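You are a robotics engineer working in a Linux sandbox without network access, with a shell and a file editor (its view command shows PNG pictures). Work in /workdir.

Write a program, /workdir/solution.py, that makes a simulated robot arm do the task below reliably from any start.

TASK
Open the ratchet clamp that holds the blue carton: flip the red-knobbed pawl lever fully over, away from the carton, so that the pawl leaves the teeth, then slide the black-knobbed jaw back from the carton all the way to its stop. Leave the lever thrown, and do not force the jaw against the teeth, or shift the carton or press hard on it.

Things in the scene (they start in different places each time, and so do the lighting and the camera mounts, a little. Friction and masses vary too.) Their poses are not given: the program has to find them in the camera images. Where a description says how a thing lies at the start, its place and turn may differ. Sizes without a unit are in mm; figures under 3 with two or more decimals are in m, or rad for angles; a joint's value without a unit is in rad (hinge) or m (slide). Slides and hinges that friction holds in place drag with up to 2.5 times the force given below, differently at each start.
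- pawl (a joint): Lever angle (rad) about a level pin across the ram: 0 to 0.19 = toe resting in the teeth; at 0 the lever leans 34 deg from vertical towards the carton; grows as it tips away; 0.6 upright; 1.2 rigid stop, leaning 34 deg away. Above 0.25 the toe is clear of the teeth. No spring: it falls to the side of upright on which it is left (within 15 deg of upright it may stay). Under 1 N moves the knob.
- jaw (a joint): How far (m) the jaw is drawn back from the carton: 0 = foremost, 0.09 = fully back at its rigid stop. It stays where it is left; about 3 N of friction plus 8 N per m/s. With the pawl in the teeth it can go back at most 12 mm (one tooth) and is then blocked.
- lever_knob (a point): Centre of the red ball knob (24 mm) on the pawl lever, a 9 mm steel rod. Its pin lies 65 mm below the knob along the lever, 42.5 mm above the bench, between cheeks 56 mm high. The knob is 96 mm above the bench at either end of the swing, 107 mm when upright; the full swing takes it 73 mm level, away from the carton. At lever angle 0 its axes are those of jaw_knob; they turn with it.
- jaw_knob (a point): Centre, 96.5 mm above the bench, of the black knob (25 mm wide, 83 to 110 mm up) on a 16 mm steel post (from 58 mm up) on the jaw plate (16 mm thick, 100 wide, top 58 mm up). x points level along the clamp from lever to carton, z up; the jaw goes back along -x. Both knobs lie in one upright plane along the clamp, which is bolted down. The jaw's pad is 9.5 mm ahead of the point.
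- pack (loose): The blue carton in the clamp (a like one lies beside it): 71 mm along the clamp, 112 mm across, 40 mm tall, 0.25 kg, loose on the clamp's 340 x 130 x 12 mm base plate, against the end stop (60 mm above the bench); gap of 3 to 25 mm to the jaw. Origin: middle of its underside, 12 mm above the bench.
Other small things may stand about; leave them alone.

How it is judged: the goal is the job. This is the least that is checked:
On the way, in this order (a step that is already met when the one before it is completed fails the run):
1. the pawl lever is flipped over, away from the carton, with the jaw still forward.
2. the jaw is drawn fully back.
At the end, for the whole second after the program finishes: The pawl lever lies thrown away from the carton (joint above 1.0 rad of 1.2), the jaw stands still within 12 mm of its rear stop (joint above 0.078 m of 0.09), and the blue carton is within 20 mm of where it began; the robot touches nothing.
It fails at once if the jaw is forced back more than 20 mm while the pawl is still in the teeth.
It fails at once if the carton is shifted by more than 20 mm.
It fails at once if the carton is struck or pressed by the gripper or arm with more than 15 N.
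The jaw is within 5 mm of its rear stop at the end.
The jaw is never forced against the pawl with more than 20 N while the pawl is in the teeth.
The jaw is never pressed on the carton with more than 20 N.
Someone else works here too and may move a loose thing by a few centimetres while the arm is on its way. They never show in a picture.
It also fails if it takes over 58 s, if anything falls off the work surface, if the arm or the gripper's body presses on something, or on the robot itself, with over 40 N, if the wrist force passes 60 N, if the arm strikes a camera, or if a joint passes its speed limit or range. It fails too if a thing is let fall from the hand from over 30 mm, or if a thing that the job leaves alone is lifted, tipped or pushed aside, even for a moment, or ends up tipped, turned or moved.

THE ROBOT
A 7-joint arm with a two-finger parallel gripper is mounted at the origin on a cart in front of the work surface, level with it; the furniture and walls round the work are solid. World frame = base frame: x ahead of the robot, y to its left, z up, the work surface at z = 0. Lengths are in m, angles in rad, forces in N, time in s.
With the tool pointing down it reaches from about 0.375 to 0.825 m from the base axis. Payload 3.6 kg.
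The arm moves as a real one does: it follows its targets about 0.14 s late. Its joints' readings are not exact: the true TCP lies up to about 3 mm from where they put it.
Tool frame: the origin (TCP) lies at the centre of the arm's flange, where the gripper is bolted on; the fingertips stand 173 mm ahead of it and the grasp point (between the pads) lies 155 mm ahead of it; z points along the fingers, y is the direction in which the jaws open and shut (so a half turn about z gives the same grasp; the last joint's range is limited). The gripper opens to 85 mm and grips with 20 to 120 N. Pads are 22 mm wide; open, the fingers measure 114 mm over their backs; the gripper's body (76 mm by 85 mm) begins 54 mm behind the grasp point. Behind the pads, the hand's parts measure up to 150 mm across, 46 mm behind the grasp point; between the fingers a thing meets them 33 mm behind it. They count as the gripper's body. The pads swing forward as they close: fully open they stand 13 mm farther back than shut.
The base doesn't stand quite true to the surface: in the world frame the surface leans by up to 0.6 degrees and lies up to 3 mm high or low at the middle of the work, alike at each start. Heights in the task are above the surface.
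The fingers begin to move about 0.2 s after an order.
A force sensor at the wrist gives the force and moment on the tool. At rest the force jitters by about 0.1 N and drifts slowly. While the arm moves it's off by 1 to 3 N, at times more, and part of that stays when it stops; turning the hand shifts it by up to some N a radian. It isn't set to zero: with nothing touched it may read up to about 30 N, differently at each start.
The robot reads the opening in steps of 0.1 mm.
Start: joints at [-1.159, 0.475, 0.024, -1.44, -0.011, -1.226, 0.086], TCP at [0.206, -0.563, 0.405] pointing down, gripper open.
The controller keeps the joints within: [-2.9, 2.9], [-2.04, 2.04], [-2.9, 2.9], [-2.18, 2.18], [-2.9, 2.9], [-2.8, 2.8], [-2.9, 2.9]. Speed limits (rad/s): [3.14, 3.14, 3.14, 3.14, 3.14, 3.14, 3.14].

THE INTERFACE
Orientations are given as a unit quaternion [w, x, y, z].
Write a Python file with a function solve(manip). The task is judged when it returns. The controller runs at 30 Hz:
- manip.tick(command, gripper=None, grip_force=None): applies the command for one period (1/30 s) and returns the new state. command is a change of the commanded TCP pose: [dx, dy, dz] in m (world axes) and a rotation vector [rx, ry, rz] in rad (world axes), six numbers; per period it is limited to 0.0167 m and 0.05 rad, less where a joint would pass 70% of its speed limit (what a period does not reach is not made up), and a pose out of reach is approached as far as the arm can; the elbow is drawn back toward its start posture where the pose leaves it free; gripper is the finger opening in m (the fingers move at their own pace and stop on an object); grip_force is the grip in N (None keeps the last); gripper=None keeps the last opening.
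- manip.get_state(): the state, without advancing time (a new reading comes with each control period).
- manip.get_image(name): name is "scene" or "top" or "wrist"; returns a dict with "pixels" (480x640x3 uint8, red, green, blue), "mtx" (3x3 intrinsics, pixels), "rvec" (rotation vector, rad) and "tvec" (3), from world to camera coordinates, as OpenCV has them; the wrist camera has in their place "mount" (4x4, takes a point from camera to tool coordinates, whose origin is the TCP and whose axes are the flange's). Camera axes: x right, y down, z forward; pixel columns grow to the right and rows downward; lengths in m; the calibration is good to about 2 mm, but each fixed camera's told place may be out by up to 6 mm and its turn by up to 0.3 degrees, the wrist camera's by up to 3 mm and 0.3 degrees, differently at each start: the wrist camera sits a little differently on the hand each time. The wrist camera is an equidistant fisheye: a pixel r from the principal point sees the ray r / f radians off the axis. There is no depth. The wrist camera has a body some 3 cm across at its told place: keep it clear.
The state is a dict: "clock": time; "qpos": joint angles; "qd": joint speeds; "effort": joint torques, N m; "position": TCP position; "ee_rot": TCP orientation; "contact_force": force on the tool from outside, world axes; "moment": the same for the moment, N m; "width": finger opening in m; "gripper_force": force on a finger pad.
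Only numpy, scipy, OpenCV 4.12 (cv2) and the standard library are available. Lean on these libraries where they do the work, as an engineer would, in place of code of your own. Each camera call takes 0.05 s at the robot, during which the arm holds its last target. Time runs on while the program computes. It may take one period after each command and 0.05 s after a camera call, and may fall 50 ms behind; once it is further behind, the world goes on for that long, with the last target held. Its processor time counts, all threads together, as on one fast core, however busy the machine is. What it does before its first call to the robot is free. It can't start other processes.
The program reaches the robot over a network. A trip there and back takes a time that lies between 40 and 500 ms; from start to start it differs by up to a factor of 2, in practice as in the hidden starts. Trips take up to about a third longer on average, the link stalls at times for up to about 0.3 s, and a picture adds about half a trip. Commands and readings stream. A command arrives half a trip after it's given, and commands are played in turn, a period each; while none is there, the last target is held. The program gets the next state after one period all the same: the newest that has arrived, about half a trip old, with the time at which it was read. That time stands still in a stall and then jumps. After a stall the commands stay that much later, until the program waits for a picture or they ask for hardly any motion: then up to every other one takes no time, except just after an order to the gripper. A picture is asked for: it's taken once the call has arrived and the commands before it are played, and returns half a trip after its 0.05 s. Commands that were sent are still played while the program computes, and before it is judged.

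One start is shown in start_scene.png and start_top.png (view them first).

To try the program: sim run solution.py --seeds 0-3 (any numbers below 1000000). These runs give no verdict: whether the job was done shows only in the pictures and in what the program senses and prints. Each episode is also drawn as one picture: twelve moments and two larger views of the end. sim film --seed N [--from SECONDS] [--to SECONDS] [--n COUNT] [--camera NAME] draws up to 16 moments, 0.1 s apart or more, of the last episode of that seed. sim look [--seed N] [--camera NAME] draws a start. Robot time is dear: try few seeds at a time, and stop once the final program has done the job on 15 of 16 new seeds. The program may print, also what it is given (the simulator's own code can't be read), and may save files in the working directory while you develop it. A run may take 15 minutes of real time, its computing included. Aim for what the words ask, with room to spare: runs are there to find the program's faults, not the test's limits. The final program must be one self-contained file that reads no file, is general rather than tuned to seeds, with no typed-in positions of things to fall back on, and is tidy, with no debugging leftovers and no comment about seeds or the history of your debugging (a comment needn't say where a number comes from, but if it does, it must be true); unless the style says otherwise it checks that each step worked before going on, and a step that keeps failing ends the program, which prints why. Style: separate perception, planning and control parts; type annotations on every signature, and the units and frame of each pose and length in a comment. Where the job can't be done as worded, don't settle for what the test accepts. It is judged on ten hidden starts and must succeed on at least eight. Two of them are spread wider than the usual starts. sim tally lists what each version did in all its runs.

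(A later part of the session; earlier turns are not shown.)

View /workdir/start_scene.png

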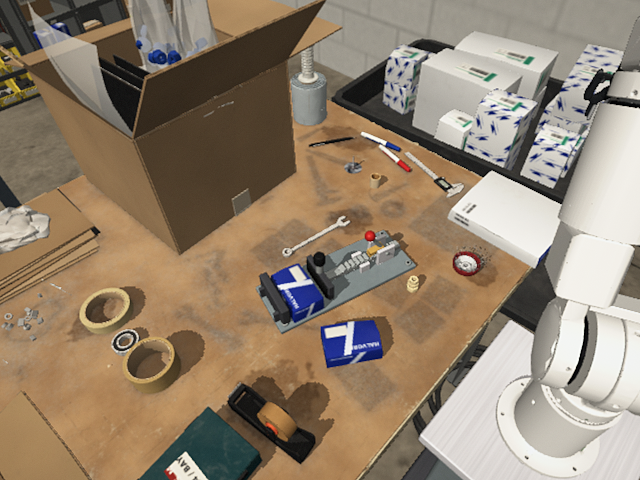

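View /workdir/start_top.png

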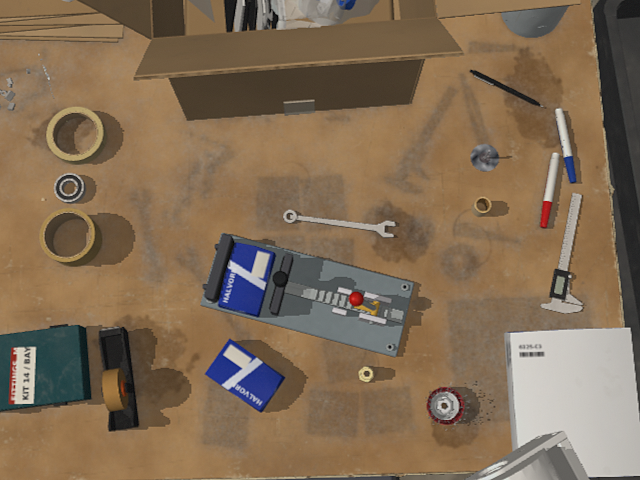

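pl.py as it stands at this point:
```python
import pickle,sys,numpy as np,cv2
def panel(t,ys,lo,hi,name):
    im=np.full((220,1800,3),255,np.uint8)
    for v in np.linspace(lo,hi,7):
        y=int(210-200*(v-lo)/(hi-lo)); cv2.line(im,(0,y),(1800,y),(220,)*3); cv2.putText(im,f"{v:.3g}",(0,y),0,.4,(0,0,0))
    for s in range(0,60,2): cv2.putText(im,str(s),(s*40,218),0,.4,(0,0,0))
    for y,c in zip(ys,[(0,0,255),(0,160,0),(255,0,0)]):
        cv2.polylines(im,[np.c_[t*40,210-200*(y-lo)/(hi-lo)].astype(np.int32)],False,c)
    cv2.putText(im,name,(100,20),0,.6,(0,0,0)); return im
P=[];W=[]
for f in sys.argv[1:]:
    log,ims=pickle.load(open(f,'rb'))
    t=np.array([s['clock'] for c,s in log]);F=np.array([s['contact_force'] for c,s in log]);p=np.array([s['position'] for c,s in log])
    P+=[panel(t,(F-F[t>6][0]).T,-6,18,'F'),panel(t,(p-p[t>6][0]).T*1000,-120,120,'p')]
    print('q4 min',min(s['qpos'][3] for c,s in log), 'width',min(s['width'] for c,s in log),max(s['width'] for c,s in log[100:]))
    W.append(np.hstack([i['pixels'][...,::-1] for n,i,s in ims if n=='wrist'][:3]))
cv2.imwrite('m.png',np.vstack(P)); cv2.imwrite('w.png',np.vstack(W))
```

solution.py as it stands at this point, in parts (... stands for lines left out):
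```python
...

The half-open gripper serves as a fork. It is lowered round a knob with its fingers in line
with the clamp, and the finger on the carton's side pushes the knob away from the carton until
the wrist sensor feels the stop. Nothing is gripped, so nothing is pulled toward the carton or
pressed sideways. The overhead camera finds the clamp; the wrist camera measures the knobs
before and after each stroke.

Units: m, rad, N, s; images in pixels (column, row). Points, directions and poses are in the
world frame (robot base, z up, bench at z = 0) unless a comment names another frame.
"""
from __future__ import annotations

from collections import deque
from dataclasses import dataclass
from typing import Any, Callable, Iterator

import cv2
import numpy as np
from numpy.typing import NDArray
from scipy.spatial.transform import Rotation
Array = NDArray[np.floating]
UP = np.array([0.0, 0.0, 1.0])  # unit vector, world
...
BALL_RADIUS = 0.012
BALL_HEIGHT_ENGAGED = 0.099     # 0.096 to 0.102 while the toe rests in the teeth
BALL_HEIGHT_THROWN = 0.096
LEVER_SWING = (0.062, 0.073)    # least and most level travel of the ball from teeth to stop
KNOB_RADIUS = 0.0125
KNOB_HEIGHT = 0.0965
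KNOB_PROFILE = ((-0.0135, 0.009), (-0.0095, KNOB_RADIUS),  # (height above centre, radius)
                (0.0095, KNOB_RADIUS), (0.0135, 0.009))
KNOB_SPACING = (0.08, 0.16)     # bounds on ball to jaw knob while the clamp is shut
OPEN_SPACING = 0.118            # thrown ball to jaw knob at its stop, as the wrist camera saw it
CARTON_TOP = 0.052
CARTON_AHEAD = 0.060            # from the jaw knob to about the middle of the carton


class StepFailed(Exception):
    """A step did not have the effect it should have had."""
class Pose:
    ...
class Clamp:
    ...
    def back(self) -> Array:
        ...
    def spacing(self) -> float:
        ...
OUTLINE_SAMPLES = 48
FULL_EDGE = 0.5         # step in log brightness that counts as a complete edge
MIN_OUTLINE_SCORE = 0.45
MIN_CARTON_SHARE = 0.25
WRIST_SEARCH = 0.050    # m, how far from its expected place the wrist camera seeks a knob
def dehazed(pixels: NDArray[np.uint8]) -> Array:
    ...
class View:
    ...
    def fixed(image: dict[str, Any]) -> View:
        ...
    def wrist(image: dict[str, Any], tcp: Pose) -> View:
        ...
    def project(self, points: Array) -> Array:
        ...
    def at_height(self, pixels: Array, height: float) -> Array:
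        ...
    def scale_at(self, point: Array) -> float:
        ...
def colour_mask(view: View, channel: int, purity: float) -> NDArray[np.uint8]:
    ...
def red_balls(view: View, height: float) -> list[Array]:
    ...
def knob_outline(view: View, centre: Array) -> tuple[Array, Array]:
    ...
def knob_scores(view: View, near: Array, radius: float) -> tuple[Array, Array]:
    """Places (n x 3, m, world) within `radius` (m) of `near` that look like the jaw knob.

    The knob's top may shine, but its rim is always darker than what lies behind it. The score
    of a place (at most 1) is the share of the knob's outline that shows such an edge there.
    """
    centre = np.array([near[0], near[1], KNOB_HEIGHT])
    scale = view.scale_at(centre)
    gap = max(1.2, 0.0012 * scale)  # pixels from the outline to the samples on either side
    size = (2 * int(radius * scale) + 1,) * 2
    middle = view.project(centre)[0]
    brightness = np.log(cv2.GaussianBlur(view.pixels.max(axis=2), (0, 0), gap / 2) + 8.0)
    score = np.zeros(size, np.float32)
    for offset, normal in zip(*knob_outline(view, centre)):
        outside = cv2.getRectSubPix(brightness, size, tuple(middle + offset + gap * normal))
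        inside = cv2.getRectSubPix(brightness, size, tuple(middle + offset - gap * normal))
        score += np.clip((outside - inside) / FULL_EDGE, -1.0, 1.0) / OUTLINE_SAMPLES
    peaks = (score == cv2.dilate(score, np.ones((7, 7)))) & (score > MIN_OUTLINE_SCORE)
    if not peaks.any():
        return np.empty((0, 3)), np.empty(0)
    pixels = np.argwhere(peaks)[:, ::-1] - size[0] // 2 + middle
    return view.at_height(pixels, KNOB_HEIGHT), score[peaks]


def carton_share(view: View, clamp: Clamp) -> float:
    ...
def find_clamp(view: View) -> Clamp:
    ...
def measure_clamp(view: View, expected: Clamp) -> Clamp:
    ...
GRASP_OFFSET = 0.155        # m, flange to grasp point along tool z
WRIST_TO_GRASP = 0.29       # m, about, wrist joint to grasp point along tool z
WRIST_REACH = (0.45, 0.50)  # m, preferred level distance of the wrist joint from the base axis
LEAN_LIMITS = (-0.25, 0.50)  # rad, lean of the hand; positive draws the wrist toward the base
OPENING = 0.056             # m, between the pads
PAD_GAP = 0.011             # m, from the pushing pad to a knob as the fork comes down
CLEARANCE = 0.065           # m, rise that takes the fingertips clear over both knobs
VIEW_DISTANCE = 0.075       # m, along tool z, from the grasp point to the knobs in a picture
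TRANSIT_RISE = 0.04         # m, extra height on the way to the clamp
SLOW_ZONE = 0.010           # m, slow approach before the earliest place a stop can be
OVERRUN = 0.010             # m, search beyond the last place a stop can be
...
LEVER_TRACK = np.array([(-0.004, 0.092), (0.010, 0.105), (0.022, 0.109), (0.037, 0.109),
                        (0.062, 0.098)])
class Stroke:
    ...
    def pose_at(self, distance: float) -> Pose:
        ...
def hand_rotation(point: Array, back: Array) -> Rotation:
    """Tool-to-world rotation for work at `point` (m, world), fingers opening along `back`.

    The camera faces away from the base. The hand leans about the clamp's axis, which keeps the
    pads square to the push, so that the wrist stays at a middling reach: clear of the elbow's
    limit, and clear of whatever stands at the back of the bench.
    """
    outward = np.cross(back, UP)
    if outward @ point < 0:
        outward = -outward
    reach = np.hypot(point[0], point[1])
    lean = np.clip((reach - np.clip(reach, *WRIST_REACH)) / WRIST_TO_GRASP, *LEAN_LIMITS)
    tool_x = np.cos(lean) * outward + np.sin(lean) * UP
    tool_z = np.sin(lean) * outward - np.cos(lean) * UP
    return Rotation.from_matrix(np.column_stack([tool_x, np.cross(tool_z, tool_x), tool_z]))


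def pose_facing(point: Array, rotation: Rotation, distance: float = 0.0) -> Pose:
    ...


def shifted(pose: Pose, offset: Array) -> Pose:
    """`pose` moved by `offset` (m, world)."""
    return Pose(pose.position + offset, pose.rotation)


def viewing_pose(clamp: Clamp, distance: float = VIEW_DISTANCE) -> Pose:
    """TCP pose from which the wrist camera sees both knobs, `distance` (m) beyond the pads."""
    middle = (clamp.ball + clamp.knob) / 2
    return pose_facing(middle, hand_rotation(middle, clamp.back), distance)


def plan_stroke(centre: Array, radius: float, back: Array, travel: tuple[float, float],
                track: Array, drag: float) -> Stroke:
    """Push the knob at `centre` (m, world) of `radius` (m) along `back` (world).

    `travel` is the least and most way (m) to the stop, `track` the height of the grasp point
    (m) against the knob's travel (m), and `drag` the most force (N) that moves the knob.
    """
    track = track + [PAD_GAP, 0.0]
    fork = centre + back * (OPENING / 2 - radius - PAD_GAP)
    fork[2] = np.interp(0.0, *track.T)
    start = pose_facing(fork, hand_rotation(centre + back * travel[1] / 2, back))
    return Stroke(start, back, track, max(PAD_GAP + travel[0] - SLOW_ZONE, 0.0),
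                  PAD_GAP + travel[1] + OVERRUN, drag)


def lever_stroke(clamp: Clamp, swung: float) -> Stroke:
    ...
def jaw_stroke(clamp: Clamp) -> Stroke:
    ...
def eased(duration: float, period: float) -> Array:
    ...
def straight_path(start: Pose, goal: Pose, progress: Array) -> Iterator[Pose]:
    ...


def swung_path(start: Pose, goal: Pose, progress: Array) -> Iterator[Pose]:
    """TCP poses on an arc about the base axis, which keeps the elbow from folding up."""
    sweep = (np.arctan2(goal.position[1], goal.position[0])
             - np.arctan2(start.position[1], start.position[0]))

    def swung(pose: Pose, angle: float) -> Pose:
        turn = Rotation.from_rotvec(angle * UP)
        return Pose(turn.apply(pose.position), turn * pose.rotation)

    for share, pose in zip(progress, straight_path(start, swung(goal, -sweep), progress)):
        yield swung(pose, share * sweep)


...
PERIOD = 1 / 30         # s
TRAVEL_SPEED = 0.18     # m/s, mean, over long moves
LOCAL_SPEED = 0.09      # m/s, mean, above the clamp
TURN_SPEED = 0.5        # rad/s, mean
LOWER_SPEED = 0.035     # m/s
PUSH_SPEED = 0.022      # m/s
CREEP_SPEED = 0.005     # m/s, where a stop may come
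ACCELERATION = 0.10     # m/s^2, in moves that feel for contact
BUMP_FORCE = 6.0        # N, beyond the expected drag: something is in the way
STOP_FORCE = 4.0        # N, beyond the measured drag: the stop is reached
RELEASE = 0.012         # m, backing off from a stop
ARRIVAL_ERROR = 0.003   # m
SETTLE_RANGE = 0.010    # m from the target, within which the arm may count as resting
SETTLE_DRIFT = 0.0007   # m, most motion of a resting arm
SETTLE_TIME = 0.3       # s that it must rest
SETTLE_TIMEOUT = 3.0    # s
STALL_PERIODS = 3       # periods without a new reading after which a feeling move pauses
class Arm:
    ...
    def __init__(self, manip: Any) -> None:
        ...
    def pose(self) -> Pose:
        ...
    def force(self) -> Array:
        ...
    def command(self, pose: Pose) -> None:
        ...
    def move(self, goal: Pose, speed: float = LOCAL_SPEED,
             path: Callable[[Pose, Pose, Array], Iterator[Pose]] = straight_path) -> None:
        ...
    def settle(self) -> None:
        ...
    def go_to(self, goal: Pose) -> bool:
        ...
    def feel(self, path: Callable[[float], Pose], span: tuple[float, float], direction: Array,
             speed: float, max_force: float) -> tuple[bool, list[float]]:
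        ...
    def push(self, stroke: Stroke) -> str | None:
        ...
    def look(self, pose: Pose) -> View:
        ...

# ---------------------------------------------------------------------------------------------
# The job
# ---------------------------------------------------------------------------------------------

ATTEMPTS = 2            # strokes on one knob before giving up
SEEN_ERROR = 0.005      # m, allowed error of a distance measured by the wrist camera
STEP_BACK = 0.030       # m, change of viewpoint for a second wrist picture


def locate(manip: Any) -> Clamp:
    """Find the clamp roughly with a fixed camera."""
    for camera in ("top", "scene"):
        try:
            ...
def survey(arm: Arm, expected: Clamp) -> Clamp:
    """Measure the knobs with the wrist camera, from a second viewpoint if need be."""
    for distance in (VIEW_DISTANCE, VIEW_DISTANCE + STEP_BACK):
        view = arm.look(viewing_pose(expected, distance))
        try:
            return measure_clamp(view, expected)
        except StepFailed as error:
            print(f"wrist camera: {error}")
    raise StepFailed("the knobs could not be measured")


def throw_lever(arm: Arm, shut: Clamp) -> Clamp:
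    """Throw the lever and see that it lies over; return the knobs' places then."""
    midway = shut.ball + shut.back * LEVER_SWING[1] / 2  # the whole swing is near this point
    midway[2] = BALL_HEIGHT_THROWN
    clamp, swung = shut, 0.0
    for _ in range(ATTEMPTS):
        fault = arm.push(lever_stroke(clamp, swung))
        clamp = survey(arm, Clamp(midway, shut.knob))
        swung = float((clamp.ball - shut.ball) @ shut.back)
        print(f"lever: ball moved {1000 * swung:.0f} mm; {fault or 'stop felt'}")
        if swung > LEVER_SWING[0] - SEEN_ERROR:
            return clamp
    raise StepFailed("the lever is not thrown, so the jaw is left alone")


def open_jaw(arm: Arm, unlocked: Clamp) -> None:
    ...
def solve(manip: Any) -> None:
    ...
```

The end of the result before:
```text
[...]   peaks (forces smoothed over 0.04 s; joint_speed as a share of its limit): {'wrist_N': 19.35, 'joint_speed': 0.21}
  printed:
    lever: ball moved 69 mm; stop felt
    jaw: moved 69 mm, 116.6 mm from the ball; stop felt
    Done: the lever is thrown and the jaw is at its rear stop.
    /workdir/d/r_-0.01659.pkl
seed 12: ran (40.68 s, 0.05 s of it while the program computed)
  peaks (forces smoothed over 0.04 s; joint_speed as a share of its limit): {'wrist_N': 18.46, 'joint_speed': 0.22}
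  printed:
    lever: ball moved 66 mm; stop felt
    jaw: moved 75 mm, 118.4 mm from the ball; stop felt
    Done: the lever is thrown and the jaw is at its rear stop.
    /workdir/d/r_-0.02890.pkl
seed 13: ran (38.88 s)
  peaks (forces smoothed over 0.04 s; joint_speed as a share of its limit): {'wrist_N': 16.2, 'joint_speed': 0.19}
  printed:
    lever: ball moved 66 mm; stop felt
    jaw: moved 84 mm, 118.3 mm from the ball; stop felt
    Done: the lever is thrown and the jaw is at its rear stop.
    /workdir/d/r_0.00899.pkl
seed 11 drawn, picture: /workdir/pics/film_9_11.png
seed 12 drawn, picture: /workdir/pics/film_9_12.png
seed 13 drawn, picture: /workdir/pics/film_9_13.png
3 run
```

```bash
cd /workdir; python3 pl.py d/r_-0.01659.pkl d/r_-0.02890.pkl d/r_0.00899.pkl; sim film --seed 11 --from 9.5 --to 19.5 --n 12 --camera wrist
```

View /workdir/m.png

```text
q4 min -1.9444950598350472 width 0.056025 0.056025
q4 min -1.9325675432731289 width 0.056025 0.056025
q4 min -1.9058352698043102 width 0.056025 0.056025
picture: /workdir/pics/part_1_11.png
```

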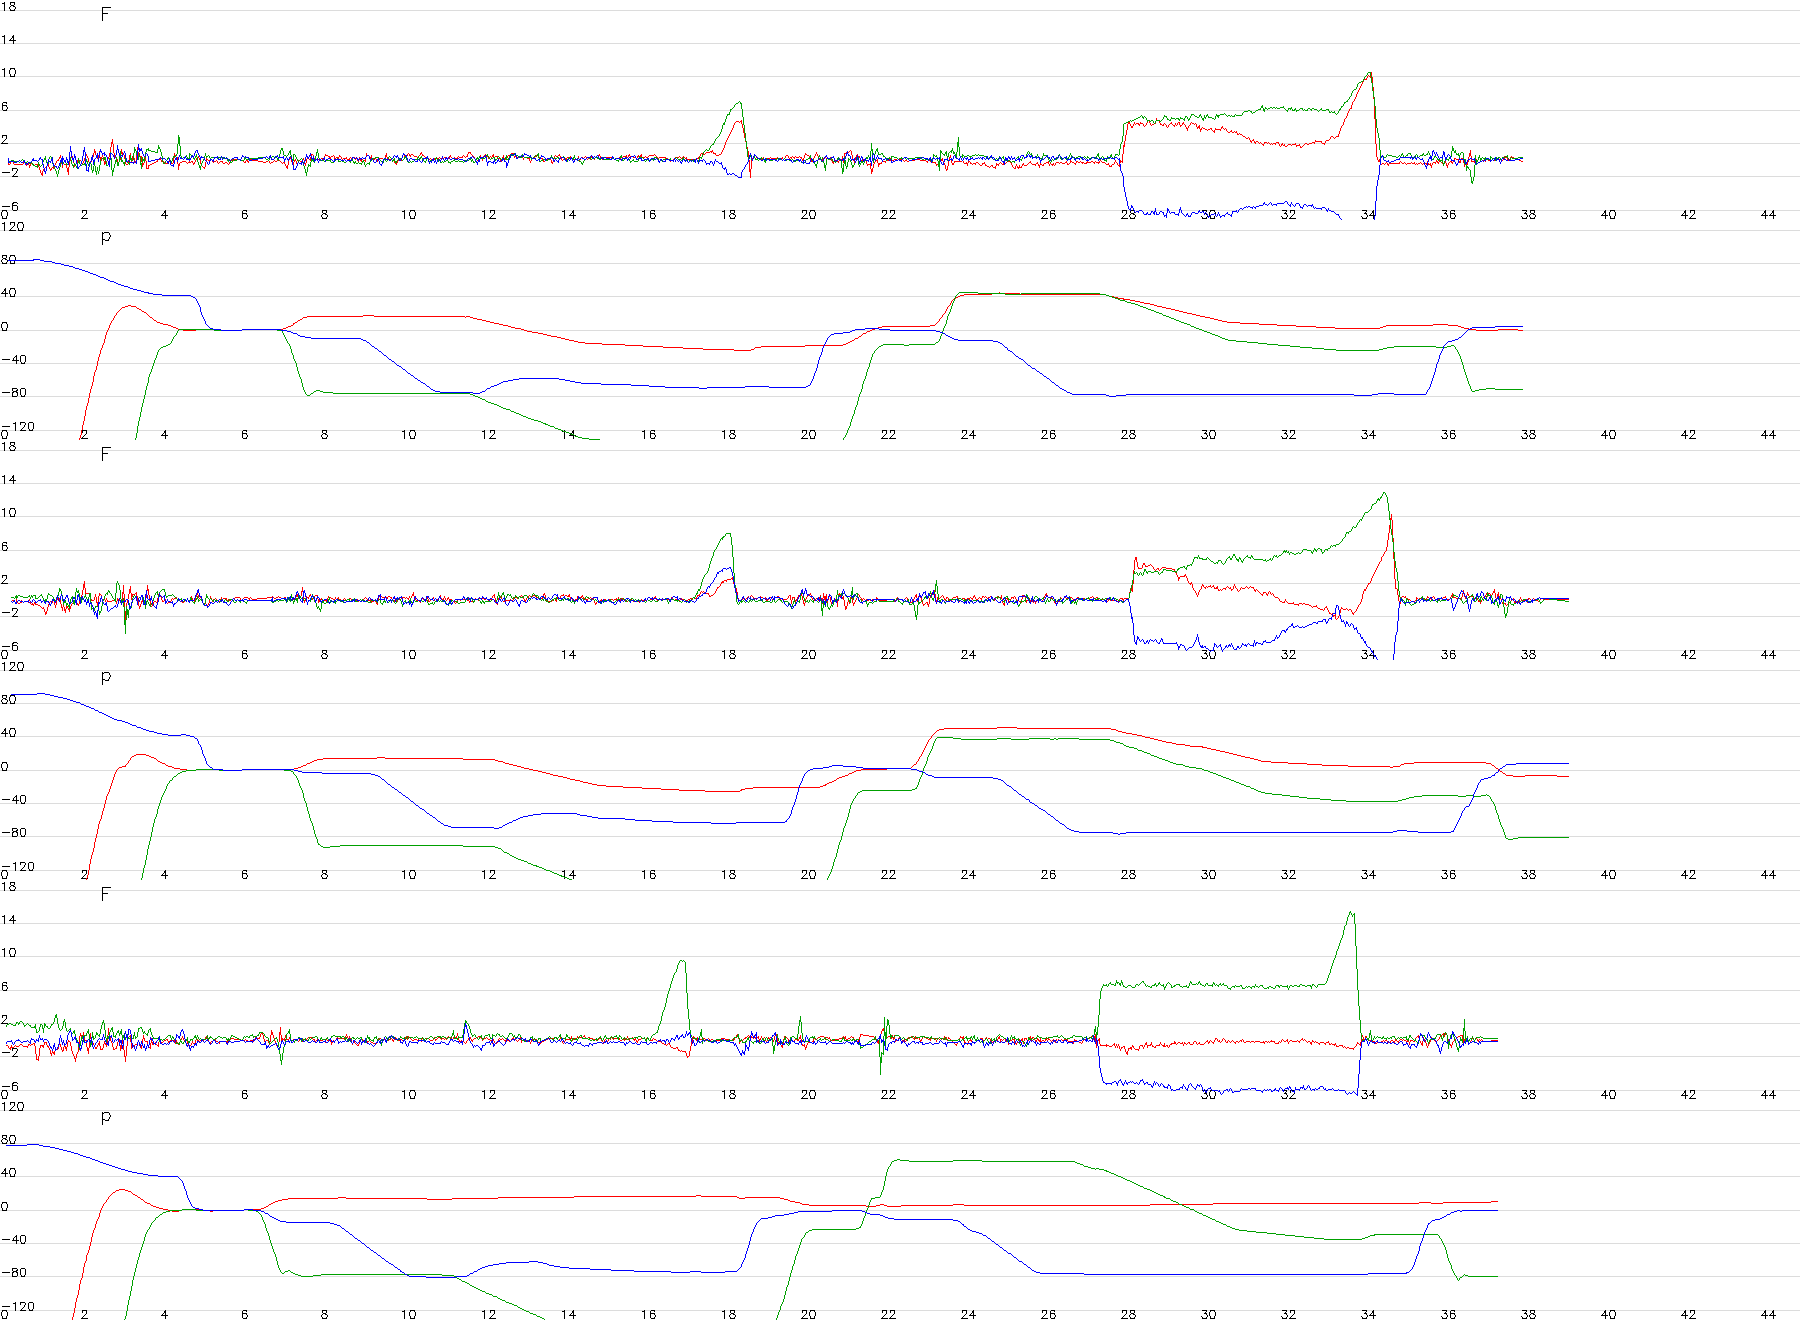

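View /workdir/pics/part_1_11.png

```bash
cd /workdir; python3 - <<'E'
s=open('solution.py').read()
def rep(a,b):
    global s
    assert s.count(a)==1,a
    s=s.replace(a,b)
rep("# thrown ball to jaw knob at its stop, as the wrist camera saw it","# thrown ball to jaw knob at its rear stop (measured)")
rep("Units: m, rad, N, s; images in pixels (column, row). Points, directions and poses are in the\nworld frame (robot base, z up, bench at z = 0) unless a comment names another frame.",
"Units: m, rad, N, s; images in pixels (column, row). Points, directions and poses are in the\nworld frame (robot base, z up, bench at z = 0) unless a comment names another frame. Every Pose\nis that of the TCP.")
rep("= 0.45\n","= 0.45\n")
rep("    middle = (clamp.ball + clamp.knob) / 2\n","    middle = (clamp.ball + clamp.knob) / 2  # m, world\n")
rep("radius - PAD_GAP)\n","radius - PAD_GAP)  # grasp point, m, world\n")
rep("    centre = np.array([near[0], near[1], KNOB_HEIGHT])\n","    centre = np.array([near[0], near[1], KNOB_HEIGHT])  # m, world\n")
rep("    reach = np.hypot(point[0], point[1])\n","    reach = np.hypot(point[0], point[1])  # m from the base axis\n")
rep("  # the whole swing is near this point","  # m, world; middle of the swing")
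rep("    clamp, swung = shut, 0.0\n","    clamp, swung = shut, 0.0  # swung: the ball's level travel so far, m\n")
rep("    def swung(pose: Pose, angle: float) -> Pose:\n","    def swung(pose: Pose, angle: float) -> Pose:\n        \"\"\"`pose` turned by `angle` (rad) about the base axis.\"\"\"\n")
open('solution.py','w').write(s)
E
awk 'length>100' solution.py; python3 -m pyflakes solution.py 2>&1|head; sed -n 1,50p solution.py; sim run solution.py --seeds 100-103
```

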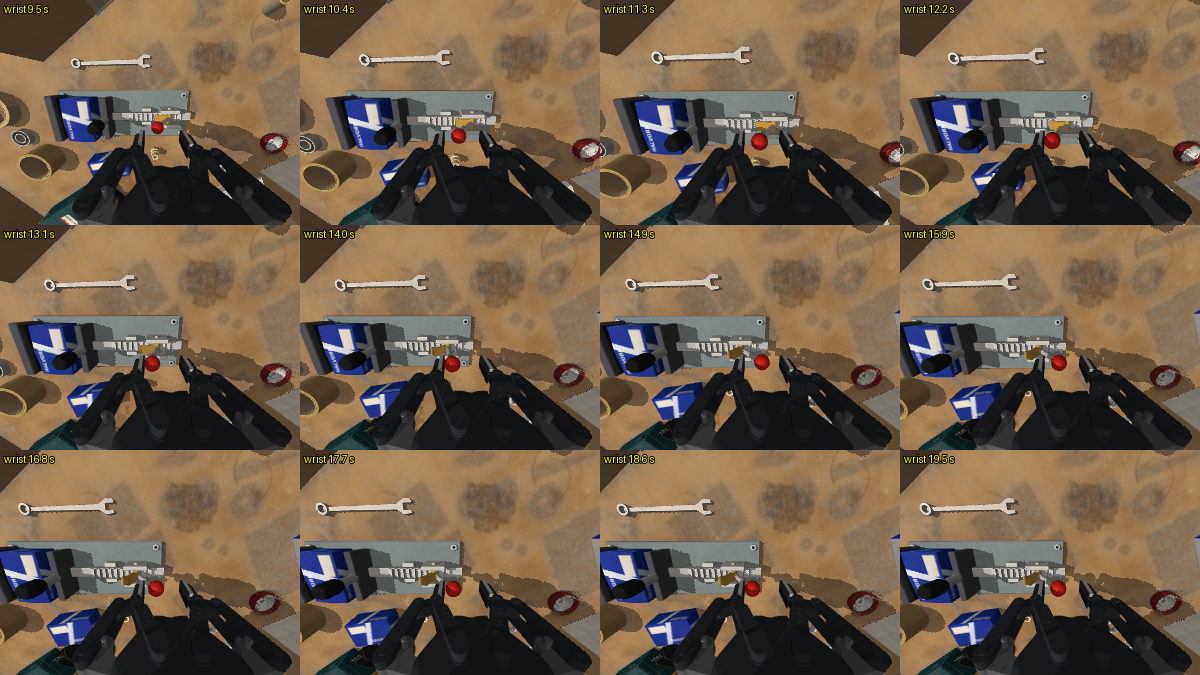

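```text
"""Open the ratchet clamp: throw the pawl lever, then slide the jaw back to its stop.

The half-open gripper serves as a fork. It is lowered round a knob with its fingers in line
with the clamp, and the finger on the carton's side pushes the knob away from the carton until
the wrist sensor feels the stop. Nothing is gripped, so nothing is pulled toward the carton or
pressed sideways. The overhead camera finds the clamp; the wrist camera measures the knobs
before and after each stroke.

Units: m, rad, N, s; images in pixels (column, row). Points, directions and poses are in the
world frame (robot base, z up, bench at z = 0) unless a comment names another frame. Every Pose
is that of the TCP.
"""
from __future__ import annotations

from collections import deque
from dataclasses import dataclass
from typing import Any, Callable, Iterator

import cv2
import numpy as np
from numpy.typing import NDArray
from scipy.spatial.transform import Rotation

Array = NDArray[np.floating]

UP = np.array([0.0, 0.0, 1.0])  # unit vector, world

# The clamp (m; heights are above the bench).
BALL_RADIUS = 0.012
BALL_HEIGHT_ENGAGED = 0.099     # 0.096 to 0.102 while the toe rests in the teeth
BALL_HEIGHT_THROWN = 0.096
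LEVER_SWING = (0.062, 0.073)    # least and most level travel of the ball from teeth to stop
KNOB_RADIUS = 0.0125
KNOB_HEIGHT = 0.0965
KNOB_PROFILE = ((-0.0135, 0.009), (-0.0095, KNOB_RADIUS),  # (height above centre, radius)
                (0.0095, KNOB_RADIUS), (0.0135, 0.009))
KNOB_SPACING = (0.08, 0.16)     # bounds on ball to jaw knob while the clamp is shut
OPEN_SPACING = 0.118            # thrown ball to jaw knob at its rear stop (measured)
CARTON_TOP = 0.052
CARTON_AHEAD = 0.060            # from the jaw knob to about the middle of the carton


class StepFailed(Exception):
    """A step did not have the effect it should have had."""


@dataclass(frozen=True)
class Pose:
    """Pose of the TCP (the flange)."""
    position: Array     # m, world
seed 100: ran (40.45 s)
  peaks (forces smoothed over 0.04 s; joint_speed as a share of its limit): {'wrist_N': 19.95, 'joint_speed': 0.21}
  printed:
    lever: ball moved 70 mm; stop felt
    jaw: moved 68 mm, 117.6 mm from the ball; stop felt
    Done: the lever is thrown and the jaw is at its rear stop.
seed 101: ran (41.05 s)
  peaks (forces smoothed over 0.04 s; joint_speed as a share of its limit): {'wrist_N': 15.38, 'joint_speed': 0.2}
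  printed:
    lever: ball moved 71 mm; stop felt
    jaw: moved 79 mm, 117.8 mm from the ball; stop felt
    Done: the lever is thrown and the jaw is at its rear stop.
seed 102: ran (39.98 s)
  peaks (forces smoothed over 0.04 s; joint_speed as a share of its limit): {'wrist_N': 16.42, 'joint_speed': 0.21}
  printed:
    lever: ball moved 67 mm; stop felt
    jaw: moved 70 mm, 115.6 mm from the ball; stop felt
    Done: the lever is thrown and the jaw is at its rear stop.
seed 103: ran (39.12 s)
  peaks (forces smoothed over 0.04 s; joint_speed as a share of its limit): {'wrist_N': 16.12, 'joint_speed': 0.18}
  printed:
    lever: ball moved 63 mm; stop felt
    jaw: moved 85 mm, 117.2 mm from the ball; stop felt
    Done: the lever is thrown and the jaw is at its rear stop.
seed 100 drawn, picture: /workdir/pics/film_13_100.png
seed 101 drawn, picture: /workdir/pics/film_13_101.png
seed 102 drawn, picture: /workdir/pics/film_13_102.png
seed 103 drawn, picture: /workdir/pics/film_13_103.png
4 run
```

```bash
cd /workdir; python3 - <<'E'
s=open('solution.py').read()
def rep(a,b):
    global s
    assert s.count(a)==1,a
    s=s.replace(a,b)
rep('''Nothing is gripped, so nothing is pulled toward the carton or
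pressed sideways. The overhead camera finds the clamp; the wrist camera measures the knobs
before and after each stroke.''','''Nothing is gripped, so the jaw is never drawn toward the
carton. The overhead camera finds the clamp; the wrist camera measures the knobs before and
after each stroke.''')
rep('''def viewing_pose(clamp: Clamp, distance: float = VIEW_DISTANCE) -> Pose:
    """TCP pose from which the wrist camera sees both knobs, `distance` (m) beyond the pads."""''','''def viewing_pose(clamp: Clamp) -> Pose:
    """TCP pose from which the wrist camera sees both knobs beyond the fingertips."""''')
rep("clamp.back), distance)","clamp.back), VIEW_DISTANCE)")
rep("STEP_BACK = 0.030       # m, change of viewpoint for a second wrist picture","SIDE_STEP = 0.060       # m along the clamp, change of viewpoint for a second wrist picture")
rep('''    for distance in (VIEW_DISTANCE, VIEW_DISTANCE + STEP_BACK):
        view = arm.look(viewing_pose(expected, distance))''','''    for step in (0.0, SIDE_STEP):
        view = arm.look(shifted(viewing_pose(expected), step * expected.back))''')
open('solution.py','w').write(s)
E
cat solution.py > dev.py; cat >> dev.py <<'E'

import dataclasses
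_ls,_mc=lever_stroke,measure_clamp; n={'l':0,'m':0}
def lever_stroke(c,sw):
    n['l']+=1; s=_ls(c,sw)
    return dataclasses.replace(s,free=0.043,limit=0.046) if n['l']==1 else s
def measure_clamp(v,e):
    n['m']+=1
    if n['m']==3: raise StepFailed("injected")
    return _mc(v,e)
E
cat wrap.txt >> dev.py; sim run dev.py --seeds 20
```

```text
seed 20: ran (52.68 s)
  peaks (forces smoothed over 0.04 s; joint_speed as a share of its limit): {'wrist_N': 13.47, 'joint_speed': 0.19}
  printed:
    lever: ball moved 41 mm; no stop was felt
    wrist camera: injected
    lever: ball moved 71 mm; stop felt
    jaw: moved 80 mm, 118.1 mm from the ball; stop felt
    Done: the lever is thrown and the jaw is at its rear stop.
    /workdir/d/r_-0.02200.pkl
seed 20 drawn, picture: /workdir/pics/film_14_20.png
1 run
```

```bash
cd /workdir; sim run solution.py --seeds 200-207 | grep -v drawn
```

```text
seed 200: ran (42.56 s)
  peaks (forces smoothed over 0.04 s; joint_speed as a share of its limit): {'wrist_N': 14.3, 'joint_speed': 0.19}
  printed:
    lever: ball moved 74 mm; stop felt
    jaw: moved 88 mm, 116.8 mm from the ball; stop felt
    Done: the lever is thrown and the jaw is at its rear stop.
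seed 201: ran (39.39 s)
  peaks (forces smoothed over 0.04 s; joint_speed as a share of its limit): {'wrist_N': 16.62, 'joint_speed': 0.19}
  printed:
    lever: ball moved 65 mm; stop felt
    jaw: moved 72 mm, 116.8 mm from the ball; stop felt
    Done: the lever is thrown and the jaw is at its rear stop.
seed 202: ran (38.86 s)
  peaks (forces smoothed over 0.04 s; joint_speed as a share of its limit): {'wrist_N': 10.71, 'joint_speed': 0.17}
  printed:
    lever: ball moved 65 mm; stop felt
    jaw: moved 86 mm, 116.6 mm from the ball; stop felt
    Done: the lever is thrown and the jaw is at its rear stop.
seed 203: ran (40.14 s)
  peaks (forces smoothed over 0.04 s; joint_speed as a share of its limit): {'wrist_N': 18.76, 'joint_speed': 0.19}
  printed:
    lever: ball moved 64 mm; stop felt
    jaw: moved 74 mm, 115.0 mm from the ball; stop felt
    Done: the lever is thrown and the jaw is at its rear stop.
seed 204: ran (41.0 s)
  peaks (forces smoothed over 0.04 s; joint_speed as a share of its limit): {'wrist_N': 16.46, 'joint_speed': 0.2}
  printed:
    lever: ball moved 71 mm; stop felt
    jaw: moved 78 mm, 117.2 mm from the ball; stop felt
    Done: the lever is thrown and the jaw is at its rear stop.
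seed 205: ran (38.03 s)
  peaks (forces smoothed over 0.04 s; joint_speed as a share of its limit): {'wrist_N': 12.38, 'joint_speed': 0.19}
  printed:
    lever: ball moved 66 mm; stop felt
    jaw: moved 85 mm, 117.8 mm from the ball; stop felt
    Done: the lever is thrown and the jaw is at its rear stop.
seed 206: ran (41.74 s)
  peaks (forces smoothed over 0.04 s; joint_speed as a share of its limit): {'wrist_N': 17.85, 'joint_speed': 0.18}
  printed:
    lever: ball moved 73 mm; stop felt
    jaw: moved 77 mm, 116.5 mm from the ball; stop felt
    Done: the lever is thrown and the jaw is at its rear stop.
seed 207: ran (40.51 s)
  peaks (forces smoothed over 0.04 s; joint_speed as a share of its limit): {'wrist_N': 17.84, 'joint_speed': 0.18}
  printed:
    lever: ball moved 67 mm; stop felt
    jaw: moved 82 mm, 117.2 mm from the ball; stop felt
    Done: the lever is thrown and the jaw is at its rear stop.
8 run
```

```bash
cd /workdir; sim run solution.py --seeds 208-215 | grep -v drawn; sim tally; python3 -c "
import cv2,glob,numpy as np
c=[]
for s in range(200,216):
    im=cv2.imread(glob.glob(f'pics/film_*_{s}.png')[0]); c.append(cv2.resize(im[675:,600:],(480,360),interpolation=cv2.INTER_AREA))
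cv2.imwrite('m.png',np.vstack([np.hstack(c[i:i+4]) for i in range(0,16,4)]))
c=[]
for s in range(200,216):
    im=cv2.imread(glob.glob(f'pics/film_*_{s}.png')[0]); c.append(np.vstack([np.hstack([im[:225,:300][50:190,30:270],im[450:675,900:][50:190,30:270]]),im[675:,:600][120:320,60:540]]))
cv2.imwrite('w.png',np.vstack([np.hstack(c[i:i+4]) for i in range(0,16,4)]))"
```

View /workdir/w.png

View /workdir/m.png

```text
seed 208: ran (40.78 s)
  peaks (forces smoothed over 0.04 s; joint_speed as a share of its limit): {'wrist_N': 17.57, 'joint_speed': 0.18}
  printed:
    lever: ball moved 74 mm; stop felt
    jaw: moved 89 mm, 118.3 mm from the ball; stop felt
    Done: the lever is thrown and the jaw is at its rear stop.
seed 209: ran (40.44 s)
  peaks (forces smoothed over 0.04 s; joint_speed as a share of its limit): {'wrist_N': 14.31, 'joint_speed': 0.18}
  printed:
    lever: ball moved 67 mm; stop felt
    jaw: moved 86 mm, 118.1 mm from the ball; stop felt
    Done: the lever is thrown and the jaw is at its rear stop.
seed 210: ran (38.18 s)
  peaks (forces smoothed over 0.04 s; joint_speed as a share of its limit): {'wrist_N': 14.25, 'joint_speed': 0.19}
  printed:
    lever: ball moved 68 mm; stop felt
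    jaw: moved 70 mm, 116.8 mm from the ball; stop felt
    Done: the lever is thrown and the jaw is at its rear stop.
seed 211: ran (42.38 s)
  peaks (forces smoothed over 0.04 s; joint_speed as a share of its limit): {'wrist_N': 16.49, 'joint_speed': 0.2}
  printed:
    lever: ball moved 74 mm; stop felt
    jaw: moved 88 mm, 117.0 mm from the ball; stop felt
    Done: the lever is thrown and the jaw is at its rear stop.
seed 212: ran (39.87 s)
  peaks (forces smoothed over 0.04 s; joint_speed as a share of its limit): {'wrist_N': 14.31, 'joint_speed': 0.17}
  printed:
    lever: ball moved 67 mm; stop felt
    jaw: moved 83 mm, 117.4 mm from the ball; stop felt
    Done: the lever is thrown and the jaw is at its rear stop.
seed 213: ran (40.74 s)
  peaks (forces smoothed over 0.04 s; joint_speed as a share of its limit): {'wrist_N': 19.14, 'joint_speed': 0.21}
  printed:
    lever: ball moved 70 mm; stop felt
    jaw: moved 80 mm, 117.6 mm from the ball; stop felt
    Done: the lever is thrown and the jaw is at its rear stop.
seed 214: ran (39.1 s)
  peaks (forces smoothed over 0.04 s; joint_speed as a share of its limit): {'wrist_N': 15.54, 'joint_speed': 0.18}
  printed:
    lever: ball moved 72 mm; stop felt
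    jaw: moved 77 mm, 116.9 mm from the ball; stop felt
    Done: the lever is thrown and the jaw is at its rear stop.
seed 215: ran (39.04 s)
  peaks (forces smoothed over 0.04 s; joint_speed as a share of its limit): {'wrist_N': 18.14, 'joint_speed': 0.2}
  printed:
    lever: ball moved 65 mm; stop felt
    jaw: moved 74 mm, 115.8 mm from the ball; stop felt
    Done: the lever is thrown and the jaw is at its rear stop.
8 run
version 1, probe.py: 1 runs, on seeds 1; peak wrist force 0 N, highest fall 0 mm, largest shift of a thing to be left alone 0 mm
version 2, probe2.py: 3 runs, on seeds 5-7; peak wrist force 3 N, highest fall 0 mm, largest shift of a thing to be left alone 0 mm
version 3, dev.py: 2 runs, on seeds 6-7; peak wrist force 18 N, highest fall 0 mm, largest shift of a thing to be left alone 0 mm
version 4, dev.py: 3 runs, on seeds 11-13; peak wrist force 19 N, highest fall 0 mm, largest shift of a thing to be left alone 0 mm
version 5, solution.py: 4 runs, on seeds 100-103; peak wrist force 20 N, highest fall 0 mm, largest shift of a thing to be left alone 0 mm
version 6, dev.py: 1 runs, on seeds 20; peak wrist force 14 N, highest fall 0 mm, largest shift of a thing to be left alone 0 mm
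version 7, solution.py as it stands: 16 runs, on seeds 200-215; peak wrist force 19 N, highest fall 0 mm, largest shift of a thing to be left alone 0 mm
```

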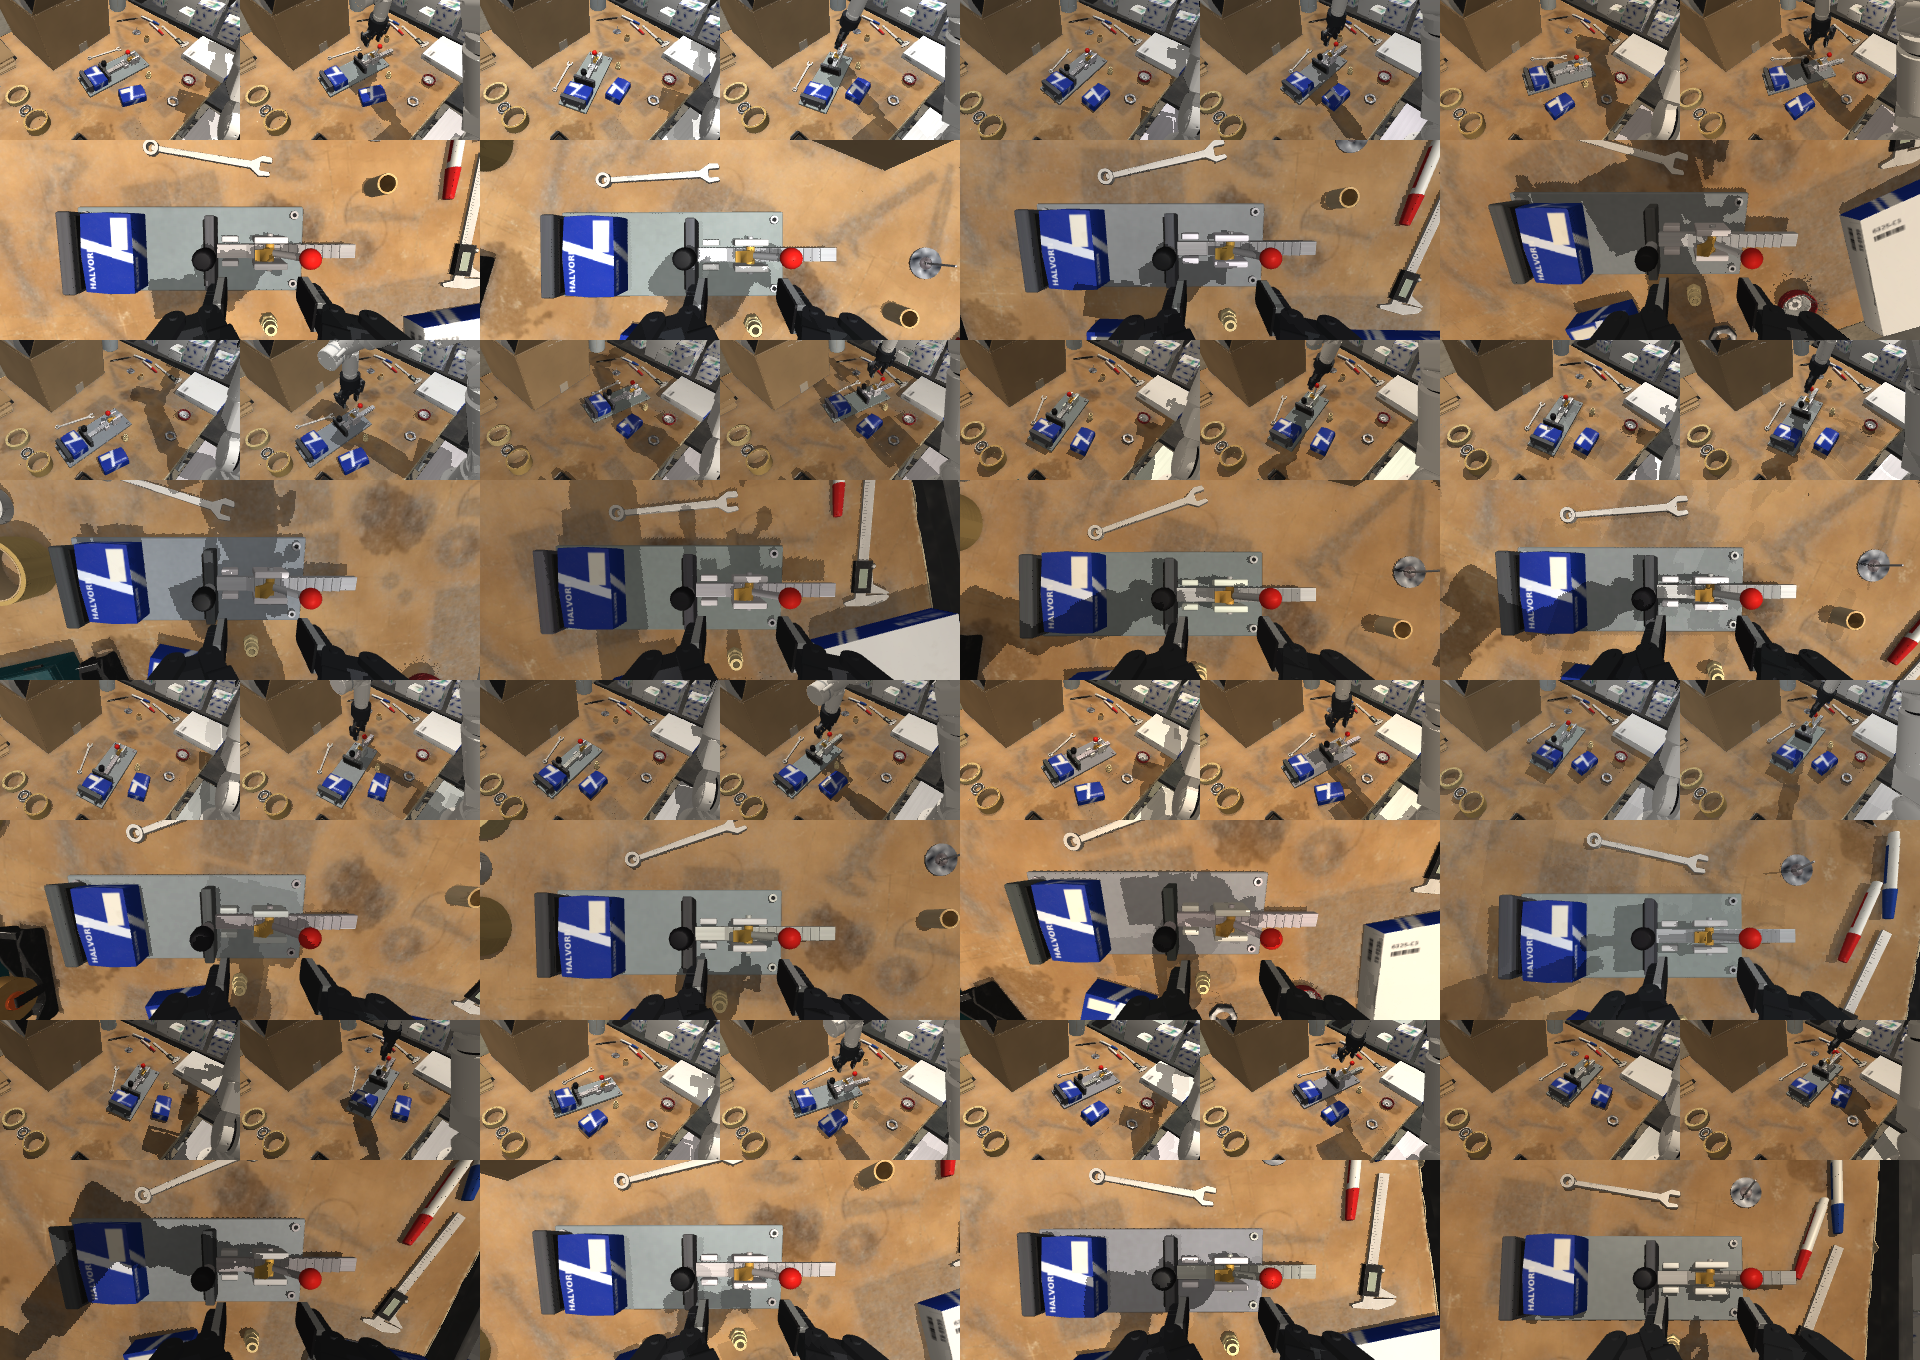

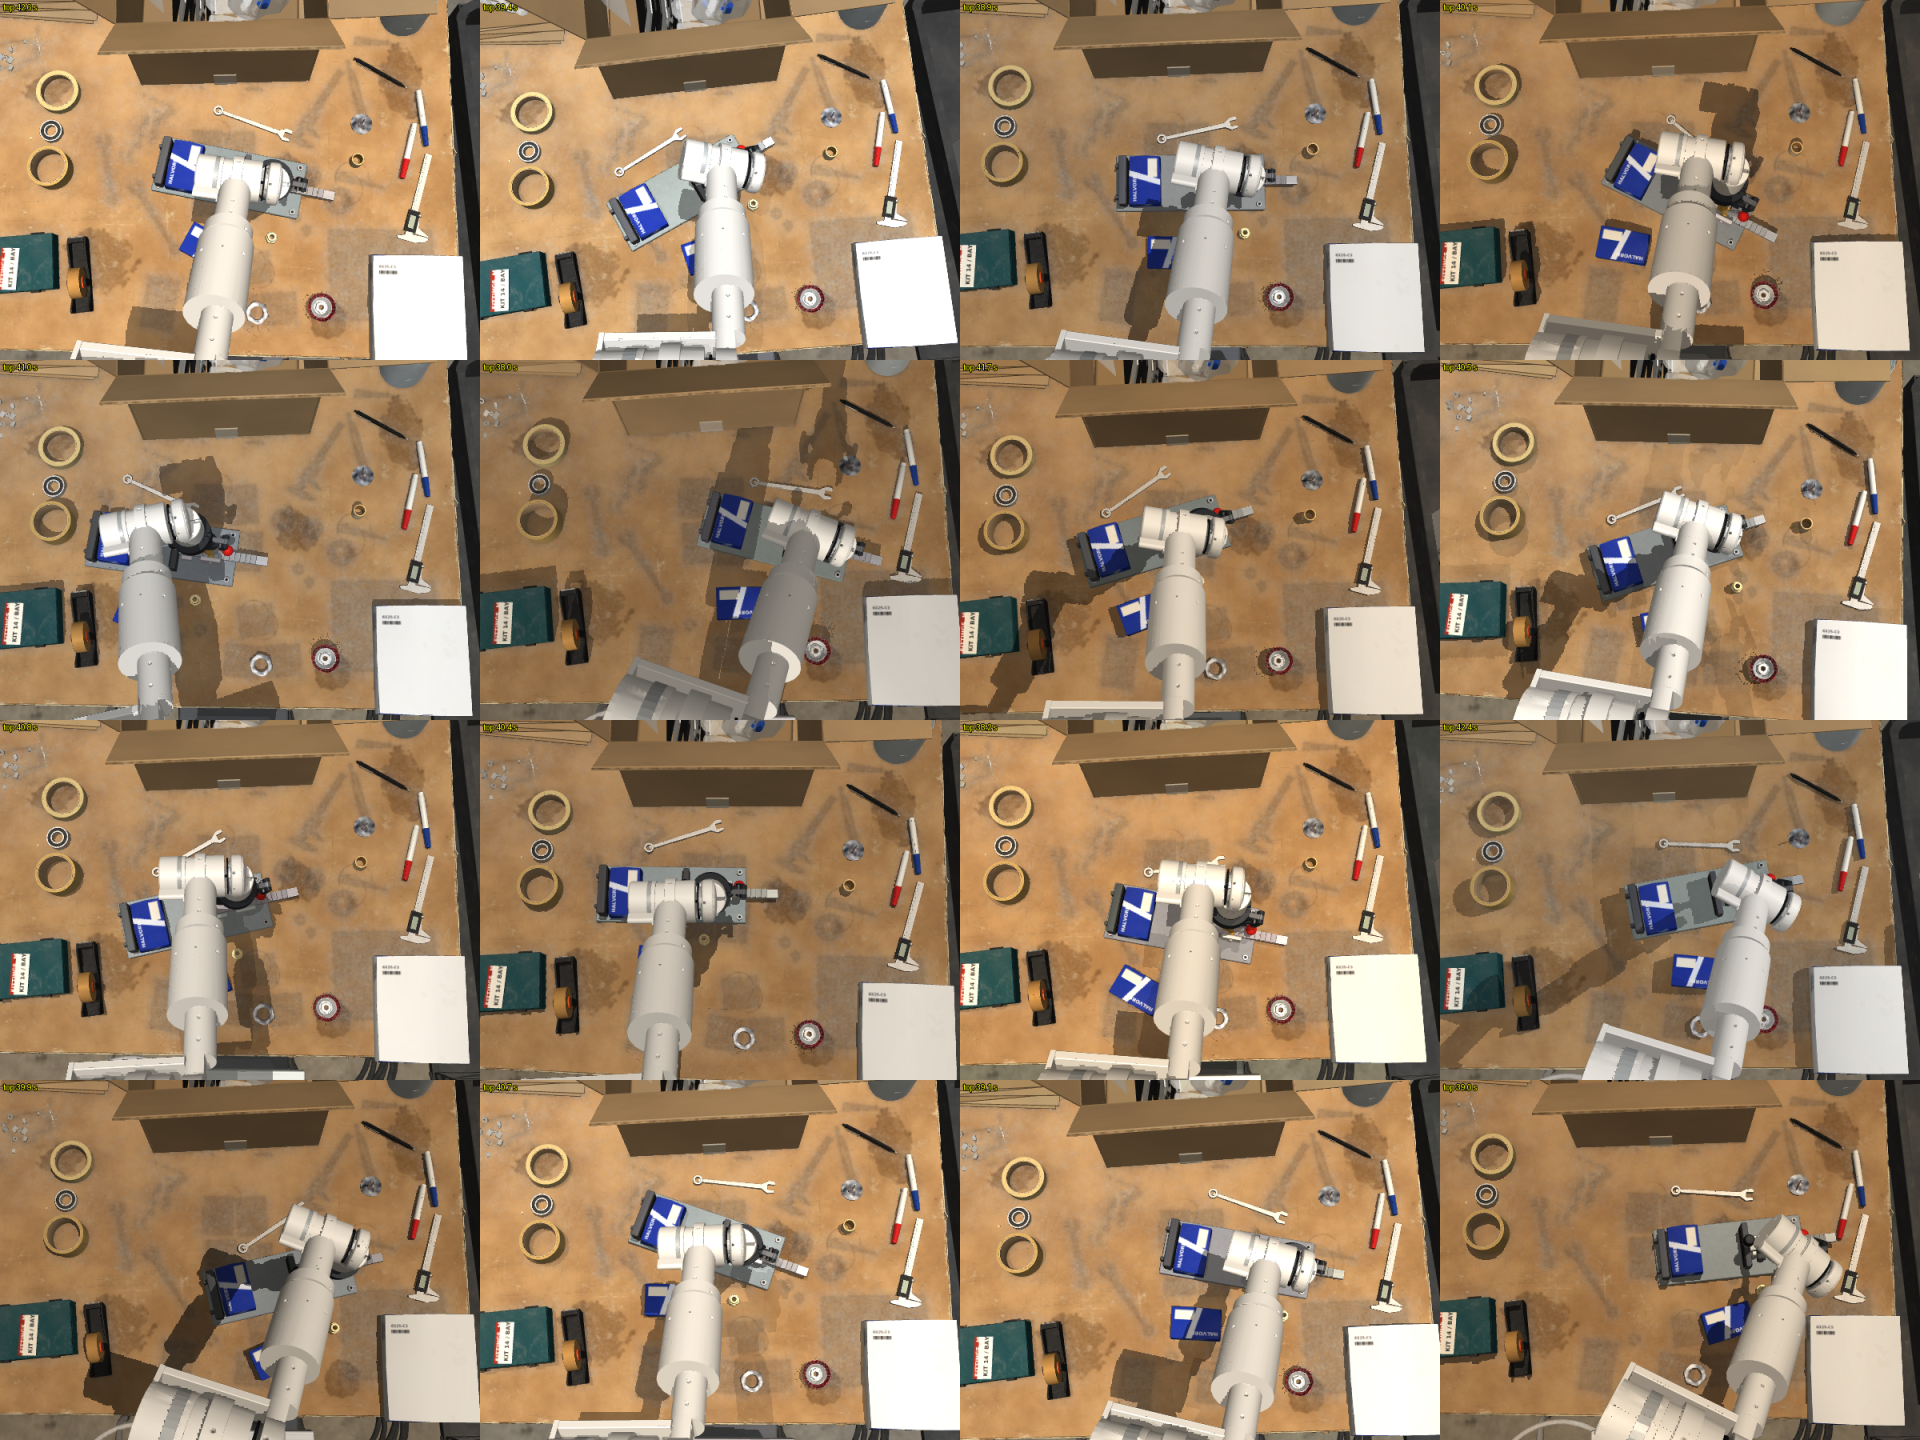

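```bash
cd /workdir; rm -rf d dev.py wrap.txt probe.py probe2.py part1.py an.py an2.py off.py off2.py pl.py m.png w.png __pycache__; ls; sim tally solution.py | tail -1
```

```text
pics
solution.py
start_scene.png
start_top.png
version 7, solution.py as it stands: 16 runs, on seeds 200-215; peak wrist force 19 N, highest fall 0 mm, largest shift of a thing to be left alone 0 mm
```

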